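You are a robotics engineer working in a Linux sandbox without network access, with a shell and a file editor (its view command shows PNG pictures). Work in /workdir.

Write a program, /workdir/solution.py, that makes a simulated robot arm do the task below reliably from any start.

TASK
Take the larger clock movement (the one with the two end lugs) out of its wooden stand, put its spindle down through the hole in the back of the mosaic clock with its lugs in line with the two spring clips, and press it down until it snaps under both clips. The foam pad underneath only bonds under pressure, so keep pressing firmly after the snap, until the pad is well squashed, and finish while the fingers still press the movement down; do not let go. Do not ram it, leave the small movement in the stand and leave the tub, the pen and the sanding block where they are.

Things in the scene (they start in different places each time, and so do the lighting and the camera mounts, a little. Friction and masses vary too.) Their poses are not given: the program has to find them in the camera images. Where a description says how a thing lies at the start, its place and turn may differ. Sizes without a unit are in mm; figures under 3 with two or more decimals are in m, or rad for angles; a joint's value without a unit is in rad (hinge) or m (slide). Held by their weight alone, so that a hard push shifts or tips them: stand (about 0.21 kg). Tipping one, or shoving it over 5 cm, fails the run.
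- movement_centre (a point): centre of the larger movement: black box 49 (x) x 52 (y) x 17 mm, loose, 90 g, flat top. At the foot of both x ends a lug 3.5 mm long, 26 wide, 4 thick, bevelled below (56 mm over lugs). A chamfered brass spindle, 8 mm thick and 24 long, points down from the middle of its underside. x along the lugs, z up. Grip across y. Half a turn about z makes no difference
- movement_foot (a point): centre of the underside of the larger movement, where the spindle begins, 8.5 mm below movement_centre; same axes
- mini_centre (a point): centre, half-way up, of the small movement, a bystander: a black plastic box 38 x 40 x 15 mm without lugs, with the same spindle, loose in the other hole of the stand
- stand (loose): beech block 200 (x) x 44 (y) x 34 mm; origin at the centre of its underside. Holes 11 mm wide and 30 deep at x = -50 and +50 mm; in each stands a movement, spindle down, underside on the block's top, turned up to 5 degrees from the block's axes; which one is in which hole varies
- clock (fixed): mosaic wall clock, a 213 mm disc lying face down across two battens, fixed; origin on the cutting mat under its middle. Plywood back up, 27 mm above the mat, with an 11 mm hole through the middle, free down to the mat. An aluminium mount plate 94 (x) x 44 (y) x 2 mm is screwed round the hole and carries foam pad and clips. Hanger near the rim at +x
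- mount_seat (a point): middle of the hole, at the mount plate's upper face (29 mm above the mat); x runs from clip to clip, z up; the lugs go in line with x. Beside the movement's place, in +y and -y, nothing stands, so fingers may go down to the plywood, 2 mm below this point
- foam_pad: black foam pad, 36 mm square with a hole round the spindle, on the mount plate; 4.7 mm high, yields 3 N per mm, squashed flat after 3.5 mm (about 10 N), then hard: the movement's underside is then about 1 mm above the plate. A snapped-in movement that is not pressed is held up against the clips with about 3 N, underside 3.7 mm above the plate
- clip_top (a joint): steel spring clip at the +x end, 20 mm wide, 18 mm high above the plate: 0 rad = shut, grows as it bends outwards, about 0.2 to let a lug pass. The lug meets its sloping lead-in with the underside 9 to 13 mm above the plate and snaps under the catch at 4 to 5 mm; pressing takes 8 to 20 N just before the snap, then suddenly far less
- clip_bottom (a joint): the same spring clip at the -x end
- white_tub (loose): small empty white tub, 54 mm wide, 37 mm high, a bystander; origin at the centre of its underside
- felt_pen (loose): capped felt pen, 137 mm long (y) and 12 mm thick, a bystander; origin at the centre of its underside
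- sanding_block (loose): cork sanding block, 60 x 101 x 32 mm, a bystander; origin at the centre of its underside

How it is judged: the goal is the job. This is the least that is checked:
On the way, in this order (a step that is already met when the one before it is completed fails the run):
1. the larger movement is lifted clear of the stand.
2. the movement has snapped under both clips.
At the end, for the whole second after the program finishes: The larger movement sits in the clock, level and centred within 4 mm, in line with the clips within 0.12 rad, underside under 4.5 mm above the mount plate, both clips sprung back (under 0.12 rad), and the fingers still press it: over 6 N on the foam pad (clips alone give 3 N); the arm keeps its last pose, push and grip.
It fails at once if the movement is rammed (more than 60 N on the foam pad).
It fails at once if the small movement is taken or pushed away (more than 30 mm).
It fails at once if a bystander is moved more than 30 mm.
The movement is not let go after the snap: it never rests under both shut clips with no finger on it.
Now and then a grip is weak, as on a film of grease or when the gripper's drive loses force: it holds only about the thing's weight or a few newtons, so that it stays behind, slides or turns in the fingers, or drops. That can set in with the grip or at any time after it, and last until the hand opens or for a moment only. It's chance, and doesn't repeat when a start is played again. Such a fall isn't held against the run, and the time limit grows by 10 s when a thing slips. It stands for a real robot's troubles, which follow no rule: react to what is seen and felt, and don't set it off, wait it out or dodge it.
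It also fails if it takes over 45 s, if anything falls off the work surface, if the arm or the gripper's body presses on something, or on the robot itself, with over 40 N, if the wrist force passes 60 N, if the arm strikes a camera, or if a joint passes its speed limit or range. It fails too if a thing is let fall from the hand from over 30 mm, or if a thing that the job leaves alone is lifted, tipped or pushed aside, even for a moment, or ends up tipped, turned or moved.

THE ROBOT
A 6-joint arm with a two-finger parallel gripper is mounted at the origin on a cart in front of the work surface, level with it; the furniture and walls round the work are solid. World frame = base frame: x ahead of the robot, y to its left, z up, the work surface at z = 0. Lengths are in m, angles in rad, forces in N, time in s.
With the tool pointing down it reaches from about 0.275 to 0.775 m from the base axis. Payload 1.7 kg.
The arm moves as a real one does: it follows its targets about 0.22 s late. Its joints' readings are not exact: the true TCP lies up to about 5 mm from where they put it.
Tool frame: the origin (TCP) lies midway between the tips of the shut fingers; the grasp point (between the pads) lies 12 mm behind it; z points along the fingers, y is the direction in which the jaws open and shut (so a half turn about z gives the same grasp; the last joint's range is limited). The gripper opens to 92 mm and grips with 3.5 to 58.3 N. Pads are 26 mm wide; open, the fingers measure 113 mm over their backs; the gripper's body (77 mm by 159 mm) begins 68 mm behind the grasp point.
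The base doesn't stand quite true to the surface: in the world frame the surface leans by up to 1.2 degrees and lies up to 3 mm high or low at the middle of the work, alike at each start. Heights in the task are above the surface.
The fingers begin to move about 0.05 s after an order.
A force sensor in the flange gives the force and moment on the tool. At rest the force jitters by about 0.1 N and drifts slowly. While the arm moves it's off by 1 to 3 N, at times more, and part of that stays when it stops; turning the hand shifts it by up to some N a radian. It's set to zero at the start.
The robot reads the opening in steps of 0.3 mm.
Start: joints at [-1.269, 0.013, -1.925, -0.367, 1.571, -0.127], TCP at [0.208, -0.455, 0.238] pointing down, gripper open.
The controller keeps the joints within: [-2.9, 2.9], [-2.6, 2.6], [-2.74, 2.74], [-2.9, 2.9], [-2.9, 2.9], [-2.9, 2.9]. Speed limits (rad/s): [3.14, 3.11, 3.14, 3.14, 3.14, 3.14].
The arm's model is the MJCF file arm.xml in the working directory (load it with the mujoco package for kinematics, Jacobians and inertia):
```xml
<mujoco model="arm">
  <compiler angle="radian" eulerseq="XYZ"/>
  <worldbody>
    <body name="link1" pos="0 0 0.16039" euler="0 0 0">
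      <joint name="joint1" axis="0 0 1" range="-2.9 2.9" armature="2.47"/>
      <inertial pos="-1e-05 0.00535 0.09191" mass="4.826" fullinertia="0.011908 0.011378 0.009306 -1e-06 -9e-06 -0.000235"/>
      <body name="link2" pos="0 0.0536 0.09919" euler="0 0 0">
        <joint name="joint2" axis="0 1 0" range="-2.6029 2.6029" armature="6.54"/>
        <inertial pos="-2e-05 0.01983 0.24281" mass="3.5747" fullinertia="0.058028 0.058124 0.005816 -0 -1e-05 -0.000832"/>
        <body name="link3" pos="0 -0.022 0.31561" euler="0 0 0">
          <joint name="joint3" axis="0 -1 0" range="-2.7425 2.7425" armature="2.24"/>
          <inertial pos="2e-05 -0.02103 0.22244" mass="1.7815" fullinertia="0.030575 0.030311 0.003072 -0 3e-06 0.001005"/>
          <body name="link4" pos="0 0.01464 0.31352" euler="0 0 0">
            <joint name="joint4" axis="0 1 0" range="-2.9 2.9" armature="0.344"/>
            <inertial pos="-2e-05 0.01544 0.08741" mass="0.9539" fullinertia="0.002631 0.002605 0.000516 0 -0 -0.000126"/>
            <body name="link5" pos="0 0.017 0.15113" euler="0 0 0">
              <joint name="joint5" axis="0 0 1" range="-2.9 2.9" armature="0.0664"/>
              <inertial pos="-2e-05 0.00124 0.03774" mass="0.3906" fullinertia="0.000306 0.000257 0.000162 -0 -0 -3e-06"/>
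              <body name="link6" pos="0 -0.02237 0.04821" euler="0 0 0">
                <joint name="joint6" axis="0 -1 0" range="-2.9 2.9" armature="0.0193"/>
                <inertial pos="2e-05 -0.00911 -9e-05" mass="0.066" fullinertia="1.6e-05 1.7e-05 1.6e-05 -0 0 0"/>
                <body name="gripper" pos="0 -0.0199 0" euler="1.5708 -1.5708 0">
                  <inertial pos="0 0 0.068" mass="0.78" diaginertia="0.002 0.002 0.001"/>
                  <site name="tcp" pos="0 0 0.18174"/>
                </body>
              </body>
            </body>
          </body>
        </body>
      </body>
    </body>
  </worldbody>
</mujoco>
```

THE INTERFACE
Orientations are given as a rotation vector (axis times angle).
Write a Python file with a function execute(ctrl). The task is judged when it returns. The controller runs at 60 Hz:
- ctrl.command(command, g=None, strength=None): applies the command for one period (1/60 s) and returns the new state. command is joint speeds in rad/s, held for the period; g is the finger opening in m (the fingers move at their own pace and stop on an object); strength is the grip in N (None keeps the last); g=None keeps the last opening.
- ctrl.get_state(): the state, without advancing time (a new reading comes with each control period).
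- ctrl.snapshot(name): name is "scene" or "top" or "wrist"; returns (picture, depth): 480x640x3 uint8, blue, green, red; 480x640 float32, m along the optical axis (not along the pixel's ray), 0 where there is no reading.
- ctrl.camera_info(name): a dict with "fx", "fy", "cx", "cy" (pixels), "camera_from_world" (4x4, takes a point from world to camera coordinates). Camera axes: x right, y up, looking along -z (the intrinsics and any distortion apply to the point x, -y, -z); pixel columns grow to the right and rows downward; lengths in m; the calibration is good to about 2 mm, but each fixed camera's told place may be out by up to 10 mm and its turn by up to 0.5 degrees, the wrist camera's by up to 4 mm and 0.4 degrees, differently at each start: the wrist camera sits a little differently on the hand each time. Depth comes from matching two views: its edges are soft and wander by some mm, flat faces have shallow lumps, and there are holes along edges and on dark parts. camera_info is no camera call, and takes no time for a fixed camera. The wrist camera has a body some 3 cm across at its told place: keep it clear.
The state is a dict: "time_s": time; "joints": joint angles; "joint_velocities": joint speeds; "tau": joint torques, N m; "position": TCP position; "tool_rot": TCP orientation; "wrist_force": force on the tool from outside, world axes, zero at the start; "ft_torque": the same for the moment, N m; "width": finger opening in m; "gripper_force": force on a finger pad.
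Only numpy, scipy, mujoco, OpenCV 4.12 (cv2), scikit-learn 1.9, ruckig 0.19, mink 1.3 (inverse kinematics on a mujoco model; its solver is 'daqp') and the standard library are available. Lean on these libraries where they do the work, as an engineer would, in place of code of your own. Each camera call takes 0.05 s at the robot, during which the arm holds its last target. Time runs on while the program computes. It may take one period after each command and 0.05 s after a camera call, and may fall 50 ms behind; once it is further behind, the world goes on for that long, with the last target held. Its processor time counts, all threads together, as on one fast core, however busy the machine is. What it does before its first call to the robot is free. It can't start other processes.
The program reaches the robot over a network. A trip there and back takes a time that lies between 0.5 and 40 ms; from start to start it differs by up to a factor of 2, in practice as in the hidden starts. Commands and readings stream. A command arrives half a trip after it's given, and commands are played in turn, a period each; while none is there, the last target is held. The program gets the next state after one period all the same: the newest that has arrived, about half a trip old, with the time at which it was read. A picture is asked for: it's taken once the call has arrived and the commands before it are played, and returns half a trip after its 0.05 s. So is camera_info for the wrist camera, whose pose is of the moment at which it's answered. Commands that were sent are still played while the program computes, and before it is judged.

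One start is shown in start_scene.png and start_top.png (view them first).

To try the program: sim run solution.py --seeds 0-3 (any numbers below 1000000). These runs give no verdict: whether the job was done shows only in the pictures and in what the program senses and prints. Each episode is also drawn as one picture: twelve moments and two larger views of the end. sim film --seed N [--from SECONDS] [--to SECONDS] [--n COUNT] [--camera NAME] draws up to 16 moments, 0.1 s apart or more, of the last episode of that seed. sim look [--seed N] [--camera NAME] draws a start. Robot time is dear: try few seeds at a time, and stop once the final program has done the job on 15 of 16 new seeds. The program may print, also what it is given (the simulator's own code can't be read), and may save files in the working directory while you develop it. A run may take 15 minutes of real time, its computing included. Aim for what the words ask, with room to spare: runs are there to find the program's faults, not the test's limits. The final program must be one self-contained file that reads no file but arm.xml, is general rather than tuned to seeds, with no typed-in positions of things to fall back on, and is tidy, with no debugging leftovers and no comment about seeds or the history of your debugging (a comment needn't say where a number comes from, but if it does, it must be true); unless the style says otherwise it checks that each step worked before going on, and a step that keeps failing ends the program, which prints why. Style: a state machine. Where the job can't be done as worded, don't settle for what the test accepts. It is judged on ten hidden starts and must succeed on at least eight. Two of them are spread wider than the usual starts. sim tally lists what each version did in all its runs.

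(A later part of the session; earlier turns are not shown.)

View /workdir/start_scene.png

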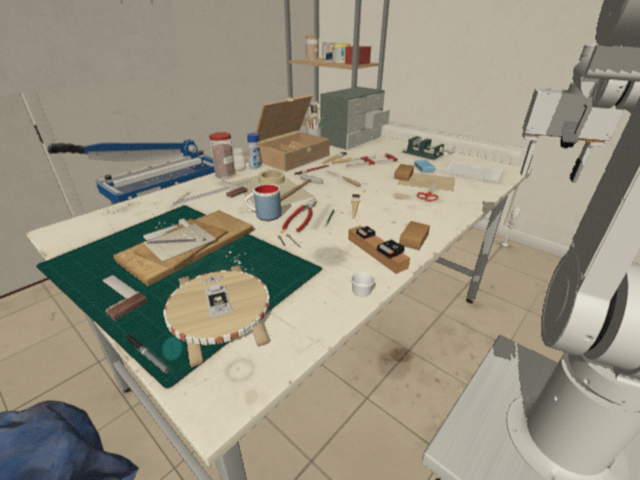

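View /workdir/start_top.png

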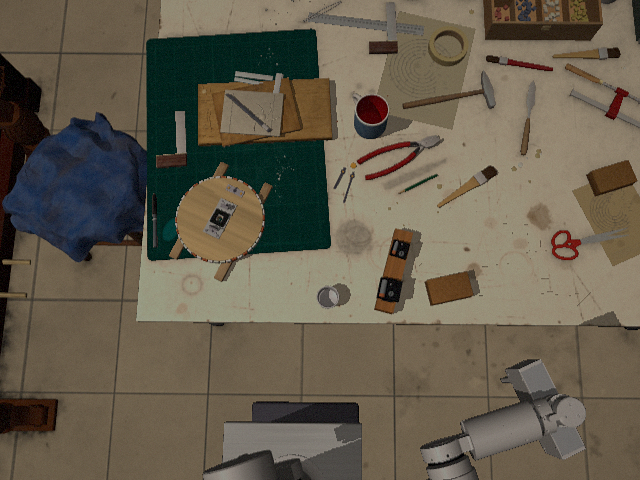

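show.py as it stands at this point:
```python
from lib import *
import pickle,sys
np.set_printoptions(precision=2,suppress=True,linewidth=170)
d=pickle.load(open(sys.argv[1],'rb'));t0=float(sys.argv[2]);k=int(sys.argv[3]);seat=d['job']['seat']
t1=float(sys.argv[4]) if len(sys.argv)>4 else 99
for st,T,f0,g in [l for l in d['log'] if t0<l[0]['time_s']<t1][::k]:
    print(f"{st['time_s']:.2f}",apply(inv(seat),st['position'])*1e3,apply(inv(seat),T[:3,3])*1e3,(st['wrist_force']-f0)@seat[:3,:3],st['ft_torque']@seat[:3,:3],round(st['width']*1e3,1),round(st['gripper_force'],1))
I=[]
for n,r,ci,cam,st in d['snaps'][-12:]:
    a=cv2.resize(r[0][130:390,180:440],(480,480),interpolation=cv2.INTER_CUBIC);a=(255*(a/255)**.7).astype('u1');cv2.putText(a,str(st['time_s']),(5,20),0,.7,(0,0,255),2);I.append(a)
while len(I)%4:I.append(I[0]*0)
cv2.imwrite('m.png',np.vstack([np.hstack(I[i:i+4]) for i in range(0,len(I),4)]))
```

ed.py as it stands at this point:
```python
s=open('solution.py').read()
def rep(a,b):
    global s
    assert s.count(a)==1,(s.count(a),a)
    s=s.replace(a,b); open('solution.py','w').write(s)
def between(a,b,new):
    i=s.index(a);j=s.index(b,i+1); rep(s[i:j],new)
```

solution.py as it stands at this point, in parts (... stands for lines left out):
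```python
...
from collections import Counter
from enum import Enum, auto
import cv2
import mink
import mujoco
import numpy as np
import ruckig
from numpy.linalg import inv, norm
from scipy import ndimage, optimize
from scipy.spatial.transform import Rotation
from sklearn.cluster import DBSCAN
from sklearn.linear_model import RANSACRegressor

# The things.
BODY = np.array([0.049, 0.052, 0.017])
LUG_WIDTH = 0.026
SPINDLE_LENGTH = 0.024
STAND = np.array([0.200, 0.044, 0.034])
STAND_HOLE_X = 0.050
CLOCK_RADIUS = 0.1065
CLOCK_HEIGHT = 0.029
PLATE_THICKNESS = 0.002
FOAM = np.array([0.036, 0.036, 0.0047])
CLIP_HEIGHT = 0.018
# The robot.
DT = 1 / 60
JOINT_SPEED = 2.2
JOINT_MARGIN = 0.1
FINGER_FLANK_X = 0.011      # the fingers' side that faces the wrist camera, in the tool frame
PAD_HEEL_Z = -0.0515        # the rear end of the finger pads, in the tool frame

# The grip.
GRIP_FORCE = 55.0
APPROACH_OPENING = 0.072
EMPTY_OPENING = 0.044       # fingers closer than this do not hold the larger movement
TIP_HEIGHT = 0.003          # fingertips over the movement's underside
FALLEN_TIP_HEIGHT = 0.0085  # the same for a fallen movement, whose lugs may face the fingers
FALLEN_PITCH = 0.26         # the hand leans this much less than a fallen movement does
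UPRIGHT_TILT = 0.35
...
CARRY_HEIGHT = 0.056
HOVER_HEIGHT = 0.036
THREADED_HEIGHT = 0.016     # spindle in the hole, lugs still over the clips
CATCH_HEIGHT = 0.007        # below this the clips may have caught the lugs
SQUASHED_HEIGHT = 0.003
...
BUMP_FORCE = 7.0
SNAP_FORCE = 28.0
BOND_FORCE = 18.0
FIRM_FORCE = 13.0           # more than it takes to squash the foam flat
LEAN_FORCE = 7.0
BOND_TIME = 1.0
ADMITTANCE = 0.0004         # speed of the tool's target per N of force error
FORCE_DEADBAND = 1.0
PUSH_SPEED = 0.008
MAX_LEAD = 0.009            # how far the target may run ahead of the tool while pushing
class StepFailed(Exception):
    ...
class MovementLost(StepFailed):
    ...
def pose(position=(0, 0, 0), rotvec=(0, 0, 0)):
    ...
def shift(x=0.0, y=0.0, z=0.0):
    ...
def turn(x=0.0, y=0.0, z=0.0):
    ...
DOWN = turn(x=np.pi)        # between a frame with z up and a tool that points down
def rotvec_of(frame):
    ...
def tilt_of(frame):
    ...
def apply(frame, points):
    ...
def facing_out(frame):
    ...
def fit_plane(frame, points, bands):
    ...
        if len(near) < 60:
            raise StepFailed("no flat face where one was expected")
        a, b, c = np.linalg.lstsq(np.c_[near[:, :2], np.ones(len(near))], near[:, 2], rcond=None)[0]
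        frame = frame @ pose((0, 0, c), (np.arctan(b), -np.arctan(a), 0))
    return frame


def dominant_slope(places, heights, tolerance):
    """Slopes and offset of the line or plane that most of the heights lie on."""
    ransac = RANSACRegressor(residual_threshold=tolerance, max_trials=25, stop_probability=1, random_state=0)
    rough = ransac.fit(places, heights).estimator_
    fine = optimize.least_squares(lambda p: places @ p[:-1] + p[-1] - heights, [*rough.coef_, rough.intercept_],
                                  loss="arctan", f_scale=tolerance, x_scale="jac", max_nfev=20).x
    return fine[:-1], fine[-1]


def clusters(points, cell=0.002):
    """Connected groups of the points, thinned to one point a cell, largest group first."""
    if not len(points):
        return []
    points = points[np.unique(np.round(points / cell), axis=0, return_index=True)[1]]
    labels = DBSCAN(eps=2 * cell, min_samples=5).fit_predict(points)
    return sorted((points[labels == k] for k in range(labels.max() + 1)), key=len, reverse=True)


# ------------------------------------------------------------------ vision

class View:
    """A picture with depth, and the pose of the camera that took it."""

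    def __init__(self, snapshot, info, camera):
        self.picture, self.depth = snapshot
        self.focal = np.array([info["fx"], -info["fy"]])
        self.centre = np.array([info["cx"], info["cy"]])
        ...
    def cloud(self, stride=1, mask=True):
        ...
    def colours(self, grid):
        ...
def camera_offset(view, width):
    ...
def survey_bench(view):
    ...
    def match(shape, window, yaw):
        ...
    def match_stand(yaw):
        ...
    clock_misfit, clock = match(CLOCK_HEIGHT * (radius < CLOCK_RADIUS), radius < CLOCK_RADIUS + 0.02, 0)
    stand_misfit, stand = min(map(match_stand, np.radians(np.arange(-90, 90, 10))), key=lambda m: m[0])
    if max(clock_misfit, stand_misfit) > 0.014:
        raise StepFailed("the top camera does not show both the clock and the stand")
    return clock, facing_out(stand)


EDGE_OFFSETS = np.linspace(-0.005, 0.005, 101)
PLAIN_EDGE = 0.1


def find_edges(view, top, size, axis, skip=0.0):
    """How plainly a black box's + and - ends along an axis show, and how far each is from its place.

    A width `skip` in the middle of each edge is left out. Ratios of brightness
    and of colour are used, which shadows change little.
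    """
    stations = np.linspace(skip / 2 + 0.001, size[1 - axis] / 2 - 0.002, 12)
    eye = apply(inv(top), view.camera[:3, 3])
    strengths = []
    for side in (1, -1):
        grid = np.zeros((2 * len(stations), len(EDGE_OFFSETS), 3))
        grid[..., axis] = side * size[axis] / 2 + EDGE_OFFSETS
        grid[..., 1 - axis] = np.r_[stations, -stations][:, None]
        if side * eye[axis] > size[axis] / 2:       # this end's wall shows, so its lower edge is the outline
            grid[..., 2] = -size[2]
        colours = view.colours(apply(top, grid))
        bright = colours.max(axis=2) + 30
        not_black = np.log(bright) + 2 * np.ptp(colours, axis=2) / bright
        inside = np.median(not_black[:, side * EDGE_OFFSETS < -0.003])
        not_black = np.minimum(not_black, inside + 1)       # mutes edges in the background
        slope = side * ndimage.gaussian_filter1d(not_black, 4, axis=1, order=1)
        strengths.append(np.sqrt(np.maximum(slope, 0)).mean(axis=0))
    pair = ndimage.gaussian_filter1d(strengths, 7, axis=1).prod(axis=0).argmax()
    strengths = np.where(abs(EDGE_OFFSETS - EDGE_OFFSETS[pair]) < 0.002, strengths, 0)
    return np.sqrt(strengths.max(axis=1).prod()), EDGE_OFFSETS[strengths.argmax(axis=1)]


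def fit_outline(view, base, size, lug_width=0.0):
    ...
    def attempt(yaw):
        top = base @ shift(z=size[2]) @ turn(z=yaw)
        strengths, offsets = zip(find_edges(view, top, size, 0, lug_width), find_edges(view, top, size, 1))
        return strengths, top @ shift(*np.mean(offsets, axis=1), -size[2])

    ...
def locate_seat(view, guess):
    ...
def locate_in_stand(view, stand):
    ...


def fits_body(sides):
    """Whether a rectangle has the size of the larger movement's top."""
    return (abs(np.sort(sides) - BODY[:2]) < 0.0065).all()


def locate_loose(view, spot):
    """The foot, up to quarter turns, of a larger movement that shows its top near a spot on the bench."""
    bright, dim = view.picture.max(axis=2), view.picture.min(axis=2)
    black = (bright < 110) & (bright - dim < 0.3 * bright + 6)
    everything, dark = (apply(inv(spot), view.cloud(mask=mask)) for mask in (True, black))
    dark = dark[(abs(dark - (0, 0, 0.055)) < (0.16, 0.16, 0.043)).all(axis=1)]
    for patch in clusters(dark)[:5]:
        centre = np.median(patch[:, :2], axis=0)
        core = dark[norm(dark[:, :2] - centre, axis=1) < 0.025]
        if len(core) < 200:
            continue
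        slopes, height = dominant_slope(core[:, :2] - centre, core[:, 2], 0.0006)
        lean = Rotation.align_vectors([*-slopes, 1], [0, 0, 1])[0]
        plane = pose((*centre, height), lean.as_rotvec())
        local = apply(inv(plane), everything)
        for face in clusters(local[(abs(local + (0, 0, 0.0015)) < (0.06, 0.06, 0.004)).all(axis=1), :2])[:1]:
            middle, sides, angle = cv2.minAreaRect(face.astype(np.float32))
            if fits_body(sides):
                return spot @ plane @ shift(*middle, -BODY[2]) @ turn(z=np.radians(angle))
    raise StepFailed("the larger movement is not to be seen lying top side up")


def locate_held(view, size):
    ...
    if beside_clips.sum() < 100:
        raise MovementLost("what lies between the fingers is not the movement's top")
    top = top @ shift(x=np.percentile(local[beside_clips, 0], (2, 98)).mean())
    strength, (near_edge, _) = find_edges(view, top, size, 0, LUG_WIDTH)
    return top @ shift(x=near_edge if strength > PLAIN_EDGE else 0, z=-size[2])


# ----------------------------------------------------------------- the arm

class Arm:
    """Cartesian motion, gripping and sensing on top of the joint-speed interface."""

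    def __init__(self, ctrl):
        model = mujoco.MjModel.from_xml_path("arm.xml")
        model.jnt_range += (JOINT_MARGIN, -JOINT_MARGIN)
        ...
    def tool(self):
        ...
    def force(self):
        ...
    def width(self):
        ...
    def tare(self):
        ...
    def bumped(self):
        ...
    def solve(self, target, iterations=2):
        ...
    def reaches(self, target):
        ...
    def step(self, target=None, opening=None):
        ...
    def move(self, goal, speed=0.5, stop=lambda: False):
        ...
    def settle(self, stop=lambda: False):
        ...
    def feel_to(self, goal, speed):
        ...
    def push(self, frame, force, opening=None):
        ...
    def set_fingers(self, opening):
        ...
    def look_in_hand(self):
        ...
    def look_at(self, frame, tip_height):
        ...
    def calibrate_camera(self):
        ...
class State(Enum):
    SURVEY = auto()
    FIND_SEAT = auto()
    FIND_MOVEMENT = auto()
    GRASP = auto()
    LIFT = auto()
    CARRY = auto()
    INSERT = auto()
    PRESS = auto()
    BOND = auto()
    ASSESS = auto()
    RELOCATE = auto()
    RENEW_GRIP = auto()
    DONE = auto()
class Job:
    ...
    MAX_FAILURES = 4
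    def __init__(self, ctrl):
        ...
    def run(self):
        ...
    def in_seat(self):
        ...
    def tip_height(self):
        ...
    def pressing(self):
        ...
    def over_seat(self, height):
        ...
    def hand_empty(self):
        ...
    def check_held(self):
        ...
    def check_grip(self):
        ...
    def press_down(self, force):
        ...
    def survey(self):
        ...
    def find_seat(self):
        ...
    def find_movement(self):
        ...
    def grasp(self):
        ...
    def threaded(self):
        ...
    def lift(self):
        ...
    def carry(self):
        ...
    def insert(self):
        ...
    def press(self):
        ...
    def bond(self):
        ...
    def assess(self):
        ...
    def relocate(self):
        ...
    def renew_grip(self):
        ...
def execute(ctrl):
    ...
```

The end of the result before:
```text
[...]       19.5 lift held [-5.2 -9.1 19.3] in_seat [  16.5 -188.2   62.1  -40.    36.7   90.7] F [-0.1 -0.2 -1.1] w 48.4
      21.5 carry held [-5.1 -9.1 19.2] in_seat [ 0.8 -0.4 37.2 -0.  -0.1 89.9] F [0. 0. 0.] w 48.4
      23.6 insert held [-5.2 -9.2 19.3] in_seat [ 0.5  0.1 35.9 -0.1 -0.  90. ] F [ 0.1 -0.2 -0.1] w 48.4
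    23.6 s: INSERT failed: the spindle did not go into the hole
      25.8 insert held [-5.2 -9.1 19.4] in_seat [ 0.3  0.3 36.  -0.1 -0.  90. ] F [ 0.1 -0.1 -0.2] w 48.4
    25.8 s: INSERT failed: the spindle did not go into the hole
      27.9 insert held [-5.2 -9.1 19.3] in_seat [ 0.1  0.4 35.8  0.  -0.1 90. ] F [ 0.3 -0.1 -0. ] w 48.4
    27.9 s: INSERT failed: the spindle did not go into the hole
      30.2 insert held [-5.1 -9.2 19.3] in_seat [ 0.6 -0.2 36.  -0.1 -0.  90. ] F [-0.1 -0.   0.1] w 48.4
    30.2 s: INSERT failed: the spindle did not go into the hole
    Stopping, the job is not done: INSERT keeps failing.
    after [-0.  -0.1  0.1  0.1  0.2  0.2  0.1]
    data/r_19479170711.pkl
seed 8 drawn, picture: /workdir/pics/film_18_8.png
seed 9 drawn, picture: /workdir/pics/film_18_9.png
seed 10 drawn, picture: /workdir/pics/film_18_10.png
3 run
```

```bash
cd /workdir; sim film --seed 8 --from 14.8 --to 18.6 --n 12 --camera wrist; python3 show.py data/r_19484548502.pkl 16.6 4 18.4; python3 show.py data/r_19479170711.pkl 22.3 4 23.2;sim tally | tail -5; python3 - <<'E'
import pickle,cv2,numpy as np
I=[]
for f in('19484548502','19479641362','19479170711'):
    d=pickle.load(open(f'data/r_{f}.pkl','rb'))
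    I.append(np.hstack([r[0] for n,r,ci,cam,st in d['snaps'] if 13<st['time_s']][:3]))
cv2.imwrite('m.png',np.vstack(I))
E
ls -t pics | head -1; cp pics/$(ls -t pics | head -1) m1.png
```

View /workdir/m.png

View /workdir/m1.png

```text
picture: /workdir/pics/part_1_8.png
16.62 [-240.23 -193.83    8.82] [-241.09 -192.18    6.9 ] [0.81 1.78 2.02] [ 0.22  0.24 -0.05] 72.1 0.0
16.68 [-240.37 -193.38    8.46] [-241.09 -192.18    6.9 ] [0.74 1.12 2.08] [ 0.22  0.22 -0.06] 72.1 0.0
16.75 [-240.44 -193.01    8.14] [-241.09 -192.18    6.9 ] [0.39 1.21 2.36] [ 0.22  0.23 -0.07] 72.1 0.0
16.82 [-240.56 -192.78    7.87] [-241.09 -192.18    6.9 ] [0.54 1.35 2.36] [ 0.22  0.23 -0.05] 72.1 0.0
16.88 [-240.62 -192.63    7.69] [-241.09 -192.18    6.9 ] [0.97 1.33 1.98] [ 0.21  0.24 -0.05] 72.1 0.0
16.95 [-240.65 -192.52    7.56] [-241.09 -192.18    6.9 ] [0.88 0.99 2.26] [ 0.21  0.24 -0.05] 72.1 0.0
17.02 [-240.7  -192.47    7.48] [-240.85 -192.34    6.39] [-0.12 -0.22  0.14] [ 0.22  0.24 -0.05] 72.1 0.0
17.08 [-240.75 -192.41    7.34] [-239.7  -193.12    3.9 ] [-0.03 -0.07  0.09] [ 0.21  0.25 -0.06] 72.1 0.0
17.15 [-241.   -192.26    6.83] [-238.35 -194.04    1.  ] [0.05 0.38 0.19] [ 0.21  0.24 -0.04] 72.1 0.0
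17.22 [-241.01 -192.24    5.45] [-237.   -194.96   -1.91] [-0.06  0.34  0.65] [ 0.23  0.25 -0.07] 72.1 0.0
17.28 [-239.96 -192.88    3.57] [-235.65 -195.88   -4.82] [0.   0.29 0.1 ] [ 0.23  0.24 -0.05] 72.1 0.0
17.35 [-238.41 -193.79    1.3 ] [-234.3  -196.79   -7.72] [0.36 0.69 0.02] [ 0.22  0.25 -0.07] 72.1 0.0
17.42 [-236.84 -194.74   -1.17] [-232.95 -197.71  -10.63] [ 0.45 -0.    0.72] [ 0.22  0.24 -0.05] 72.1 0.0
17.48 [-235.38 -195.63   -3.74] [-231.6  -198.63  -13.54] [-0.63 -0.16 -0.1 ] [ 0.23  0.24 -0.05] 72.1 0.0
17.55 [-233.97 -196.47   -6.39] [-230.25 -199.54  -16.44] [-0.85  0.26  0.56] [ 0.22  0.24 -0.05] 72.1 0.0
17.62 [-232.62 -197.28   -9.45] [-228.9  -200.46  -19.35] [-0.57  0.55 -0.01] [ 0.2   0.23 -0.07] 72.1 0.0
17.68 [-231.26 -198.09  -12.45] [-227.58 -201.36  -22.19] [-0.44  0.64  0.37] [ 0.21  0.24 -0.05] 72.1 0.0
17.75 [-229.88 -198.9   -15.4 ] [-226.94 -201.79  -23.58] [-0.48  0.54 -0.53] [ 0.21  0.25 -0.05] 72.1 0.0
17.82 [-228.52 -199.58  -18.24] [-226.92 -201.81  -23.62] [-0.01  0.6  -0.59] [ 0.21  0.23 -0.05] 72.1 0.0
17.88 [-227.49 -200.09  -20.42] [-226.92 -201.81  -23.62] [-5.9   2.82  6.18] [0.63 0.79 0.07] 72.1 3.3
17.95 [-227.24 -200.13  -21.1 ] [-227.02 -201.74  -23.4 ] [-20.55   7.49  26.59] [1.39 2.01 0.29] 72.1 13.3
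18.02 [-227.26 -200.13  -21.11] [-228.21 -200.93  -20.85] [-20.66   8.1   28.36] [1.38 1.94 0.3 ] 72.1 14.1
18.08 [-227.24 -200.14  -21.13] [-231.36 -198.79  -14.06] [-21.73   8.49  28.63] [1.48 2.13 0.34] 72.1 14.3
18.15 [-227.5  -199.98  -20.92] [-235.45 -196.01   -5.26] [-9.57  3.1  19.57] [0.53 0.54 0.04] 72.1 9.8
18.22 [-228.7  -199.3   -19.25] [-239.03 -193.58    2.47] [ 0.61 -0.79 -0.76] [ 0.23  0.22 -0.06] 72.1 0.0
18.28 [-231.61 -197.54  -15.13] [-240.81 -192.37    6.3 ] [ 0.63 -0.08 -0.64] [ 0.22  0.24 -0.06] 72.1 0.0
18.35 [-235.03 -195.51   -9.33] [-241.09 -192.18    6.9 ] [-0.76  0.57  0.44] [ 0.21  0.24 -0.05] 72.1 0.0
22.31 [ 0.28  1.91 39.7 ] [ 0.    1.82 36.07] [ 0.06 -0.13  0.59] [-0.25  0.06  0.09] 48.4 55.0
22.38 [ 0.22  1.9  38.67] [ 0.    1.82 35.07] [-0.36  0.03  1.07] [-0.26  0.06  0.11] 48.4 55.0
22.44 [ 0.22  1.89 37.67] [ 0.    1.82 34.07] [0.18 0.14 0.21] [-0.27  0.07  0.11] 48.4 55.0
22.51 [ 0.15  1.92 36.63] [ 0.    1.82 33.07] [0.31 0.   0.45] [-0.26  0.06  0.1 ] 48.4 55.0
22.57 [ 0.17  1.89 35.64] [ 0.    1.82 32.07] [ 0.33 -0.48  0.54] [-0.29  0.05  0.11] 48.4 55.0
22.64 [ 0.2   1.81 34.65] [ 0.    1.82 31.07] [ 0.74 -1.03  0.57] [-0.45  0.05  0.09] 48.4 55.0
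22.71 [ 0.14  1.71 33.51] [-0.    1.82 30.07] [ 0.33 -1.47  0.75] [-0.47  0.06  0.1 ] 48.4 55.0
22.77 [ 0.2   1.71 32.63] [ 0.    1.82 29.07] [-0.74 -2.1   4.93] [-0.41  0.31  0.17] 48.4 55.0
22.84 [ 0.53  1.84 32.35] [ 0.    1.82 28.33] [-3.   -3.93  9.04] [-0.43  0.66  0.29] 48.4 55.0
22.91 [ 0.86  1.93 32.18] [ 0.    1.82 29.48] [-4.06 -5.09 12.86] [-0.48  0.95  0.37] 48.4 55.0
22.98 [ 1.11  2.04 32.02] [ 0.    1.82 34.24] [-3.56 -5.52 13.96] [-0.6   0.81  0.32] 48.4 55.0
23.04 [ 1.24  2.03 32.05] [ 0.    1.82 40.69] [-1.68 -5.53 11.15] [-0.74  0.36  0.19] 48.4 55.0
23.11 [ 1.1   1.88 32.18] [ 0.    1.82 45.27] [ 2.45 -3.77  6.17] [-0.57 -0.48 -0.08] 48.4 55.0
23.18 [-0.08  1.54 32.95] [ 0.    1.82 46.29] [ 0.32 -0.79 -0.67] [-0.4   0.06  0.1 ] 48.4 55.0
version 5, dev.py: 2 runs, on seeds 4-5; peak wrist force 23 N, highest fall 0 mm, largest shift of a thing to be left alone 0 mm
version 6, dev.py: 1 runs, on seeds 6; peak wrist force 9 N, highest fall 40 mm, largest shift of a thing to be left alone 33 mm
version 7, dev.py: 1 runs, on seeds 7; peak wrist force 21 N, highest fall 0 mm, largest shift of a thing to be left alone 0 mm
version 8, dev.py: 3 runs, on seeds 8-10; peak wrist force 36 N, highest fall 43 mm, largest shift of a thing to be left alone 0 mm
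The program as it stands hasn't run.
part_1_8.png
```

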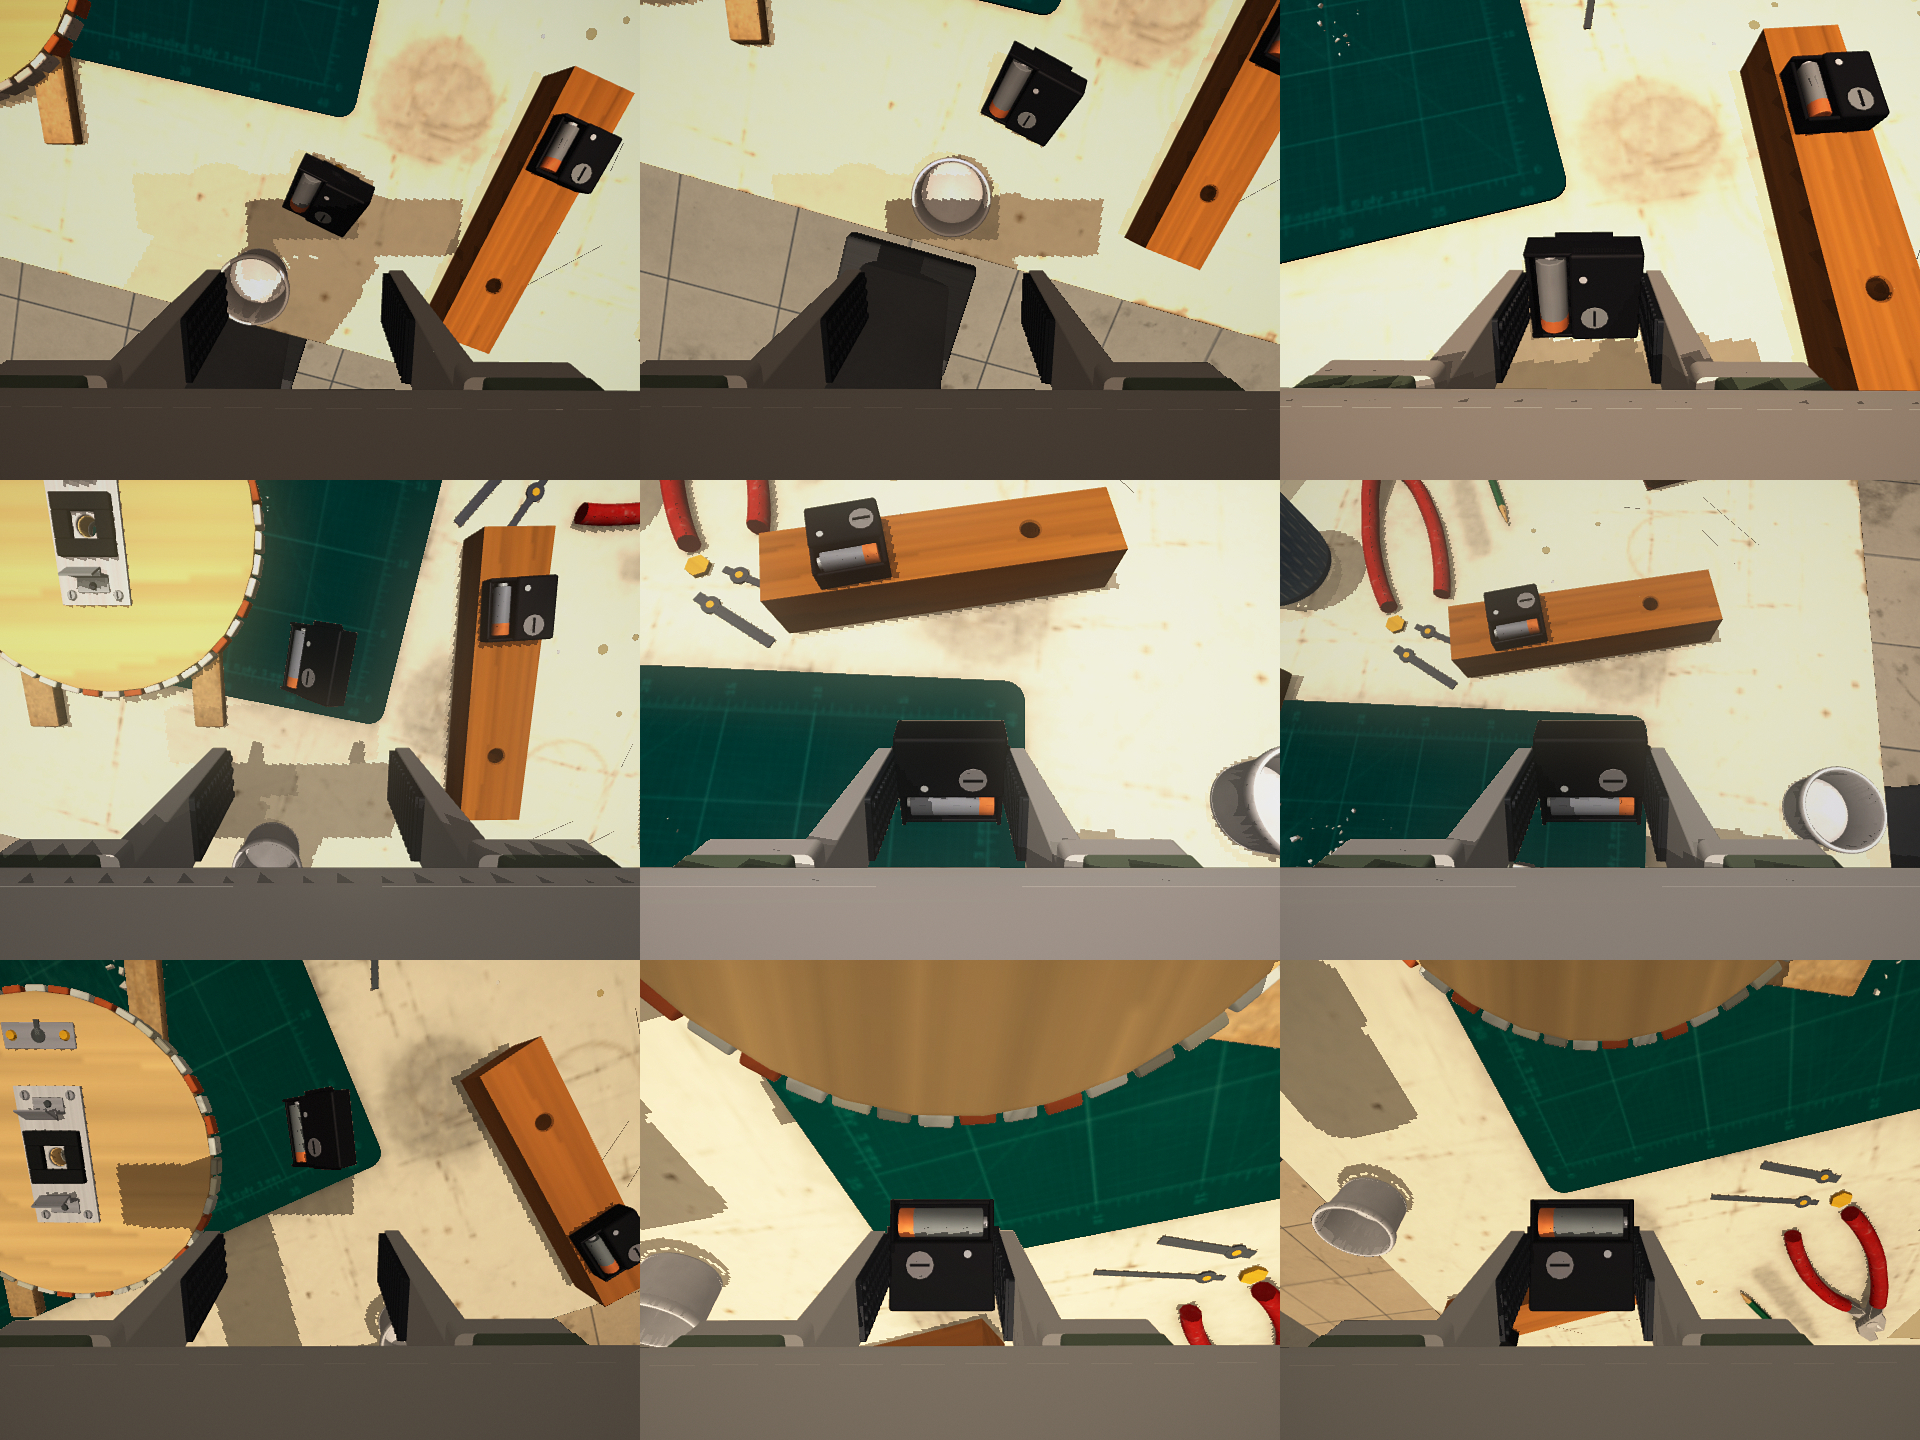

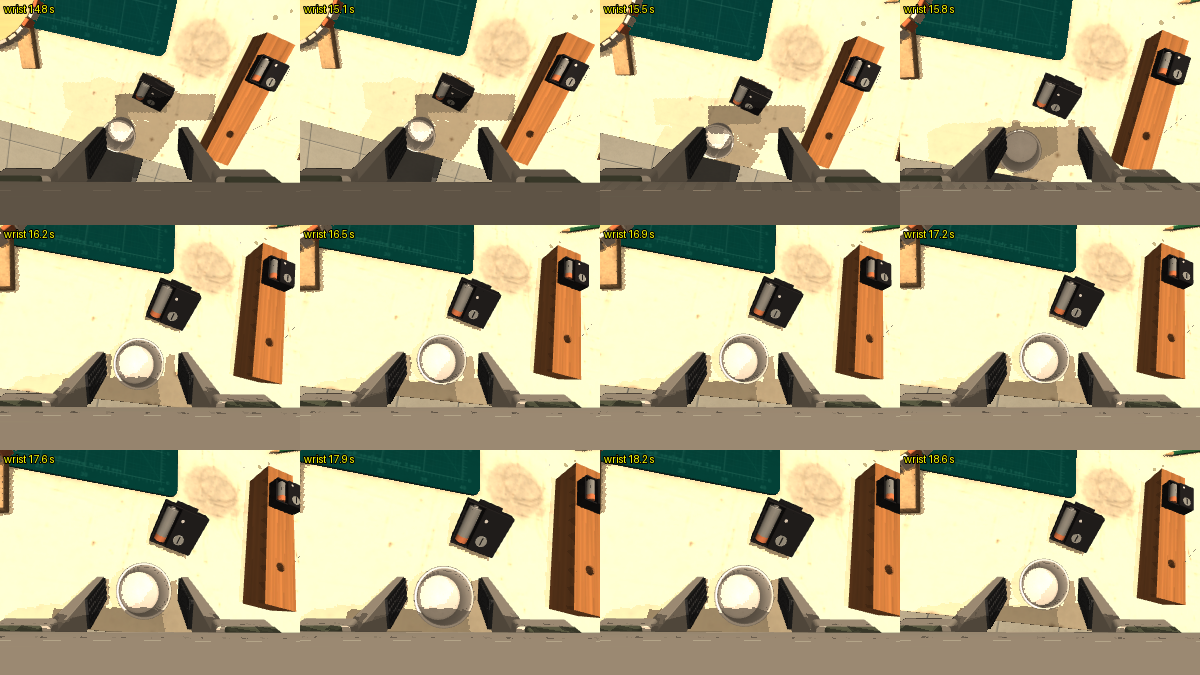

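```bash
cd /workdir; python3 - <<'E'
from ed import *
between("def dominant_slope","def clusters","")
rep('''

# ------------------------------------------------------------------ vision''','''

def largest_flat(points, tolerance, axes):
    """A frame on the largest connected flat among the points, which may slope along the given axes."""
    fit = RANSACRegressor(residual_threshold=tolerance, max_trials=12 * len(axes) ** 2,
                          stop_probability=1, random_state=0).fit(points[:, axes], points[:, 2])
    for _ in range(3):
        patches = clusters(points[abs(fit.predict(points[:, axes]) - points[:, 2]) < tolerance])
        if not patches:
            raise StepFailed("no flat face where one was expected")
        fit = LinearRegression().fit(patches[0][:, axes], patches[0][:, 2])
    normal = np.array([0.0, 0.0, 1.0])
    normal[axes] = -fit.coef_
    return pose(patches[0].mean(axis=0), Rotation.align_vectors(normal, [0, 0, 1])[0].as_rotvec())


# ------------------------------------------------------------------ vision''')
rep("import RANSACRegressor","import LinearRegression, RANSACRegressor")
rep("np.round(points / cell)","np.round(points[:, :2] / cell)")
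rep("thinned to one point a cell, largest","thinned to one for each cell in x and y, largest")
rep("zip(find_edges(view, top, size, 0, lug_width), find_edges(view, top, size, 1))","zip(*(find_edges(view, top, size, axis, lug_width) for axis in (0, 1)))")
rep("axis, skip=0.0)","axis, skip)")
between("def locate_loose","\n# ----------------------------------------------------------------- the arm",'''def is_black(colours):
    bright = colours.max(axis=-1)
    return (bright < 100) & (bright - colours.min(axis=-1) < 0.3 * bright + 6)


def face_on(plane, points):
    """The largest patch of the points that lies in a plane or just under it, in the plane's frame."""
    local = apply(inv(plane), points)
    patches = clusters(local[(abs(local + (0, 0, 0.003)) < (0.05, 0.05, 0.005)).all(axis=1), :2])
    if not patches:
        raise StepFailed("no flat face where one was expected")
    return patches[0]


def match_top(view, plane, points):
    """The frame of the larger movement's top, up to quarter turns, if that is what lies in the plane."""
    face = face_on(plane, points)
    middle, sides, angle = cv2.minAreaRect(face.astype(np.float32))
    top = plane @ shift(*middle) @ turn(z=np.radians(angle))
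    grid = np.mgrid[-0.02:0.02:15j, -0.02:0.02:15j, 0:1].T[0]
    filled = len(face) * CLUSTER_CELL ** 2 > 0.5 * BODY[0] * BODY[1]
    return top if fits_body(sides) and filled and is_black(view.colours(apply(top, grid))).mean() > 0.5 else None


def locate_loose(view, spot):
    """The foot, up to quarter turns, of a larger movement that shows its top near a spot on the bench."""
    points = view.cloud()
    dark = apply(inv(spot), view.cloud(mask=is_black(view.picture)))
    dark = dark[(abs(dark - (0, 0, 0.05)) < (0.16, 0.16, 0.04)).all(axis=1)]
    for patch in clusters(dark)[:4]:
        rest = dark[norm(dark[:, :2] - np.median(patch[:, :2], axis=0), axis=1) < 0.035]
        for _ in range(2):      # the largest flat may be a side wall
            if len(rest) < 300:
                break
            plane = largest_flat(rest, 0.0008, [0, 1])
            top = match_top(view, spot @ plane, points)
            if top is not None:
                if (abs(apply(inv(top), points) - (0, 0, 0.018)) < 0.008).all(axis=1).sum() > 15:
                    raise StepFailed("the movement lies spindle up, and this program cannot turn it over")
                return top @ shift(z=-BODY[2])
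            rest = rest[abs(apply(inv(plane), rest)[:, 2]) > 0.002]
    raise StepFailed("the larger movement is not to be seen lying top side up")


def locate_held(view, size):
    """The foot in the tool frame. Between the pads it can only slide in x and z and turn about y."""
    points = apply(DOWN, view.cloud())
    points = points[(abs(points - (0, 0, 0.018)) < (0.05, 0.02, 0.03)).all(axis=1)]
    middle = points[abs(points[:, 0]) < 0.022]
    if len(middle) < 900:
        raise StepFailed("the camera sees nothing between the fingers")
    plane = largest_flat(middle[::2], 0.0005, [0])
    plane[1, 3] = 0
    face = face_on(plane, points)
    beside_clips = face[abs(face[:, 1]) > LUG_WIDTH / 2, 0]
    if len(beside_clips) < 30:
        raise StepFailed("what lies between the fingers is not the movement's top")
    top = DOWN @ plane @ shift(x=np.percentile(beside_clips, (2, 98)).mean())
    strength, (near_edge, _) = find_edges(view, top, size, 0, LUG_WIDTH)
    return top @ shift(x=near_edge if strength > PLAIN_EDGE else 0, z=-size[2])

''')
rep("def clusters(points, cell=0.002):","def clusters(points):")
rep("points[:, :2] / cell)","points[:, :2] / CLUSTER_CELL)")
rep("eps=2 * cell","eps=2 * CLUSTER_CELL")
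rep("""EDGE_OFFSETS = np.linspace(-0.005, 0.005, 101)
PLAIN_EDGE = 0.1


""","")
rep("# The grip.","""# Vision.
CLUSTER_CELL = 0.002
EDGE_OFFSETS = np.linspace(-0.005, 0.005, 101)      # where an edge is sought, about its expected place
PLAIN_EDGE = 0.1

# The grip.""")
E
cat > an7.py <<'E'
from solution import *
import pickle,time
np.set_printoptions(precision=1,suppress=True,linewidth=150)
def S(T): return np.r_[T[:3,3]*1e3,np.degrees(rotvec_of(T))]
for f in('19371304628','19484548502','19479641362','19479170711','18947712396'):
  d=pickle.load(open(f'data/r_{f}.pkl','rb'));seat=d['job']['seat'];print(f)
  for n,r,ci,cam,st in d['snaps'][4:16]:
    tool=pose(st['position'],st['tool_rot']);t=time.process_time()
    try:
        if st['width']>.06:
            x,y,_=apply(inv(seat),cam[:3,3]);F=locate_loose(View(r,ci,cam),seat@shift(x,y,-.029));o=('loose',F[:3,3]*1e3,np.degrees(tilt_of(F)).round(1),np.degrees(np.arcsin(F[2,:2])))
        else: o=('held',S(DOWN@locate_held(View(r,ci,inv(tool)@cam),BODY if st['width']>.05 else BODY[[1,0,2]]))[[0,2,4]])
    except StepFailed as e:o=(e,)
    print('  ',st['time_s'],*o,round(time.process_time()-t,2))
E
OMP_NUM_THREADS=1 OPENBLAS_NUM_THREADS=1 python3 an7.py
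```

```text
19371304628
   5.725 loose [ 451.4 -118.2   31.8] 0.2 [0.1 0.1] 0.17
   7.1583 loose [ 453.1 -117.6   32.1] 0.8 [0.2 0.7] 0.13
   9.9167 held [-1.1 -3.3  0.3] 0.06
   11.4167 held [-1.  -3.   0.3] 0.06
   14.7167 the movement lies spindle up, and this program cannot turn it over 0.14
   16.375 the movement lies spindle up, and this program cannot turn it over 0.15
   21.225 the movement lies spindle up, and this program cannot turn it over 0.11
   22.8667 the movement lies spindle up, and this program cannot turn it over 0.12
   27.6833 the movement lies spindle up, and this program cannot turn it over 0.12
   29.35 the larger movement is not to be seen lying top side up 0.38
   34.1833 the movement lies spindle up, and this program cannot turn it over 0.12
   35.8583 the movement lies spindle up, and this program cannot turn it over 0.12
19484548502
   6.35 loose [ 473.2 -220.3   33.1] 0.5 [-0.3 -0.4] 0.13
   7.6 loose [ 474.2 -218.9   32.9] 1.1 [-0.1 -1.1] 0.12
   10.4 held [-0.7 -4.4 -0.4] 0.05
   11.65 held [-0.8 -4.1  0.4] 0.05
   14.9 the larger movement is not to be seen lying top side up 0.43
   20.5667 the larger movement is not to be seen lying top side up 0.42
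   23.925 held [ -6.9 -11.8 -15.9] 0.06
   25.4167 held [  1.7  -9.4 -16.1] 0.06
   27.9167 held [  1.7  -9.5 -16.4] 0.05
   29.9 held [  2.1  -9.3 -16.3] 0.05
   32.0917 loose [594.6 203.5  44.3] 2.2 [-0.5 -2.2] 0.11
   32.925 loose [594.7 203.7  44.5] 2.7 [-0.  -2.7] 0.11
19479641362
   6.1833 loose [ 565.9 -169.1   34.4] 1.0 [-0.2 -1. ] 0.11
   7.55 loose [ 566.8 -167.3   34.4] 0.8 [-0.5 -0.7] 0.12
   10.3167 held [-0.6 -4.2  0. ] 0.05
   11.5417 held [-0.5 -4.4  0.5] 0.05
   14.7917 the larger movement is not to be seen lying top side up 0.43
   18.4917 held [ -6.6  -9.9 -15.9] 0.05
   19.8917 held [  2.7  -7.3 -15.8] 0.07
   21.9583 held [  1.8  -7.7 -14.8] 0.08
   23.9083 held [  1.7  -8.4 -18.4] 0.08
   26.725 loose [637.4 134.5  45.2] 1.7 [-0.4  1.6] 0.12
   27.7917 loose [636.9 134.4  45.2] 0.8 [-0.4  0.8] 0.12
   30.55 held [-0.8 -4.3 -0.2] 0.05
19479170711
   6.1417 loose [ 552.6 -192.2   33.5] 1.7 [ 0.9 -1.5] 0.11
   7.45 loose [ 552.2 -192.1   33.5] 0.6 [ 0.3 -0.6] 0.12
   10.1 held [-0.8 -3.5 -0.2] 0.05
   11.3167 held [-1.  -5.7  1.2] 0.05
   14.5167 the larger movement is not to be seen lying top side up 0.23
   18.1167 held [-4.9 -9.2 18.3] 0.05
   19.4917 held [-4.9 -9.1 18. ] 0.05
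   21.4917 held [-4.8 -9.1 17.6] 0.05
   23.625 held [-5.  -9.2 18.3] 0.05
   25.7583 held [-4.8 -9.1 17.5] 0.05
   27.8583 held [-4.8 -9.3 17.7] 0.05
   30.1667 held [-4.  -8.7 15.1] 0.06
18947712396
   6.3 loose [ 466.5 -160.8   32.9] 1.0 [ 0.5 -0.8] 0.2
   7.725 loose [ 468.2 -160.8   33. ] 0.2 [ 0.2 -0.1] 0.11
   10.5 held [-1.5 -4.5  2.9] 0.05
   11.7167 held [-1.2 -4.   0.2] 0.05
   14.1833 held [ -1.8 -10.2   2.9] 0.05
   16.3167 held [ -1.8 -10.6   1.9] 0.05
   18.4333 loose [588.4 135.7  44.5] 2.0 [1.9 0.6] 0.1
   19.3833 loose [588.4 135.1  44.8] 2.2 [2.  0.9] 0.11
   22.1667 held [-1.1 -3.1  0.4] 0.05
   28.85 held [-0.9 -2.6  0.1] 0.05
   31.0333 loose [588.4 135.2  44.5] 1.9 [1.9 0.3] 0.11
   32.2333 loose [589.1 134.8  44.5] 3.7 [3.7 0.5] 0.11
```

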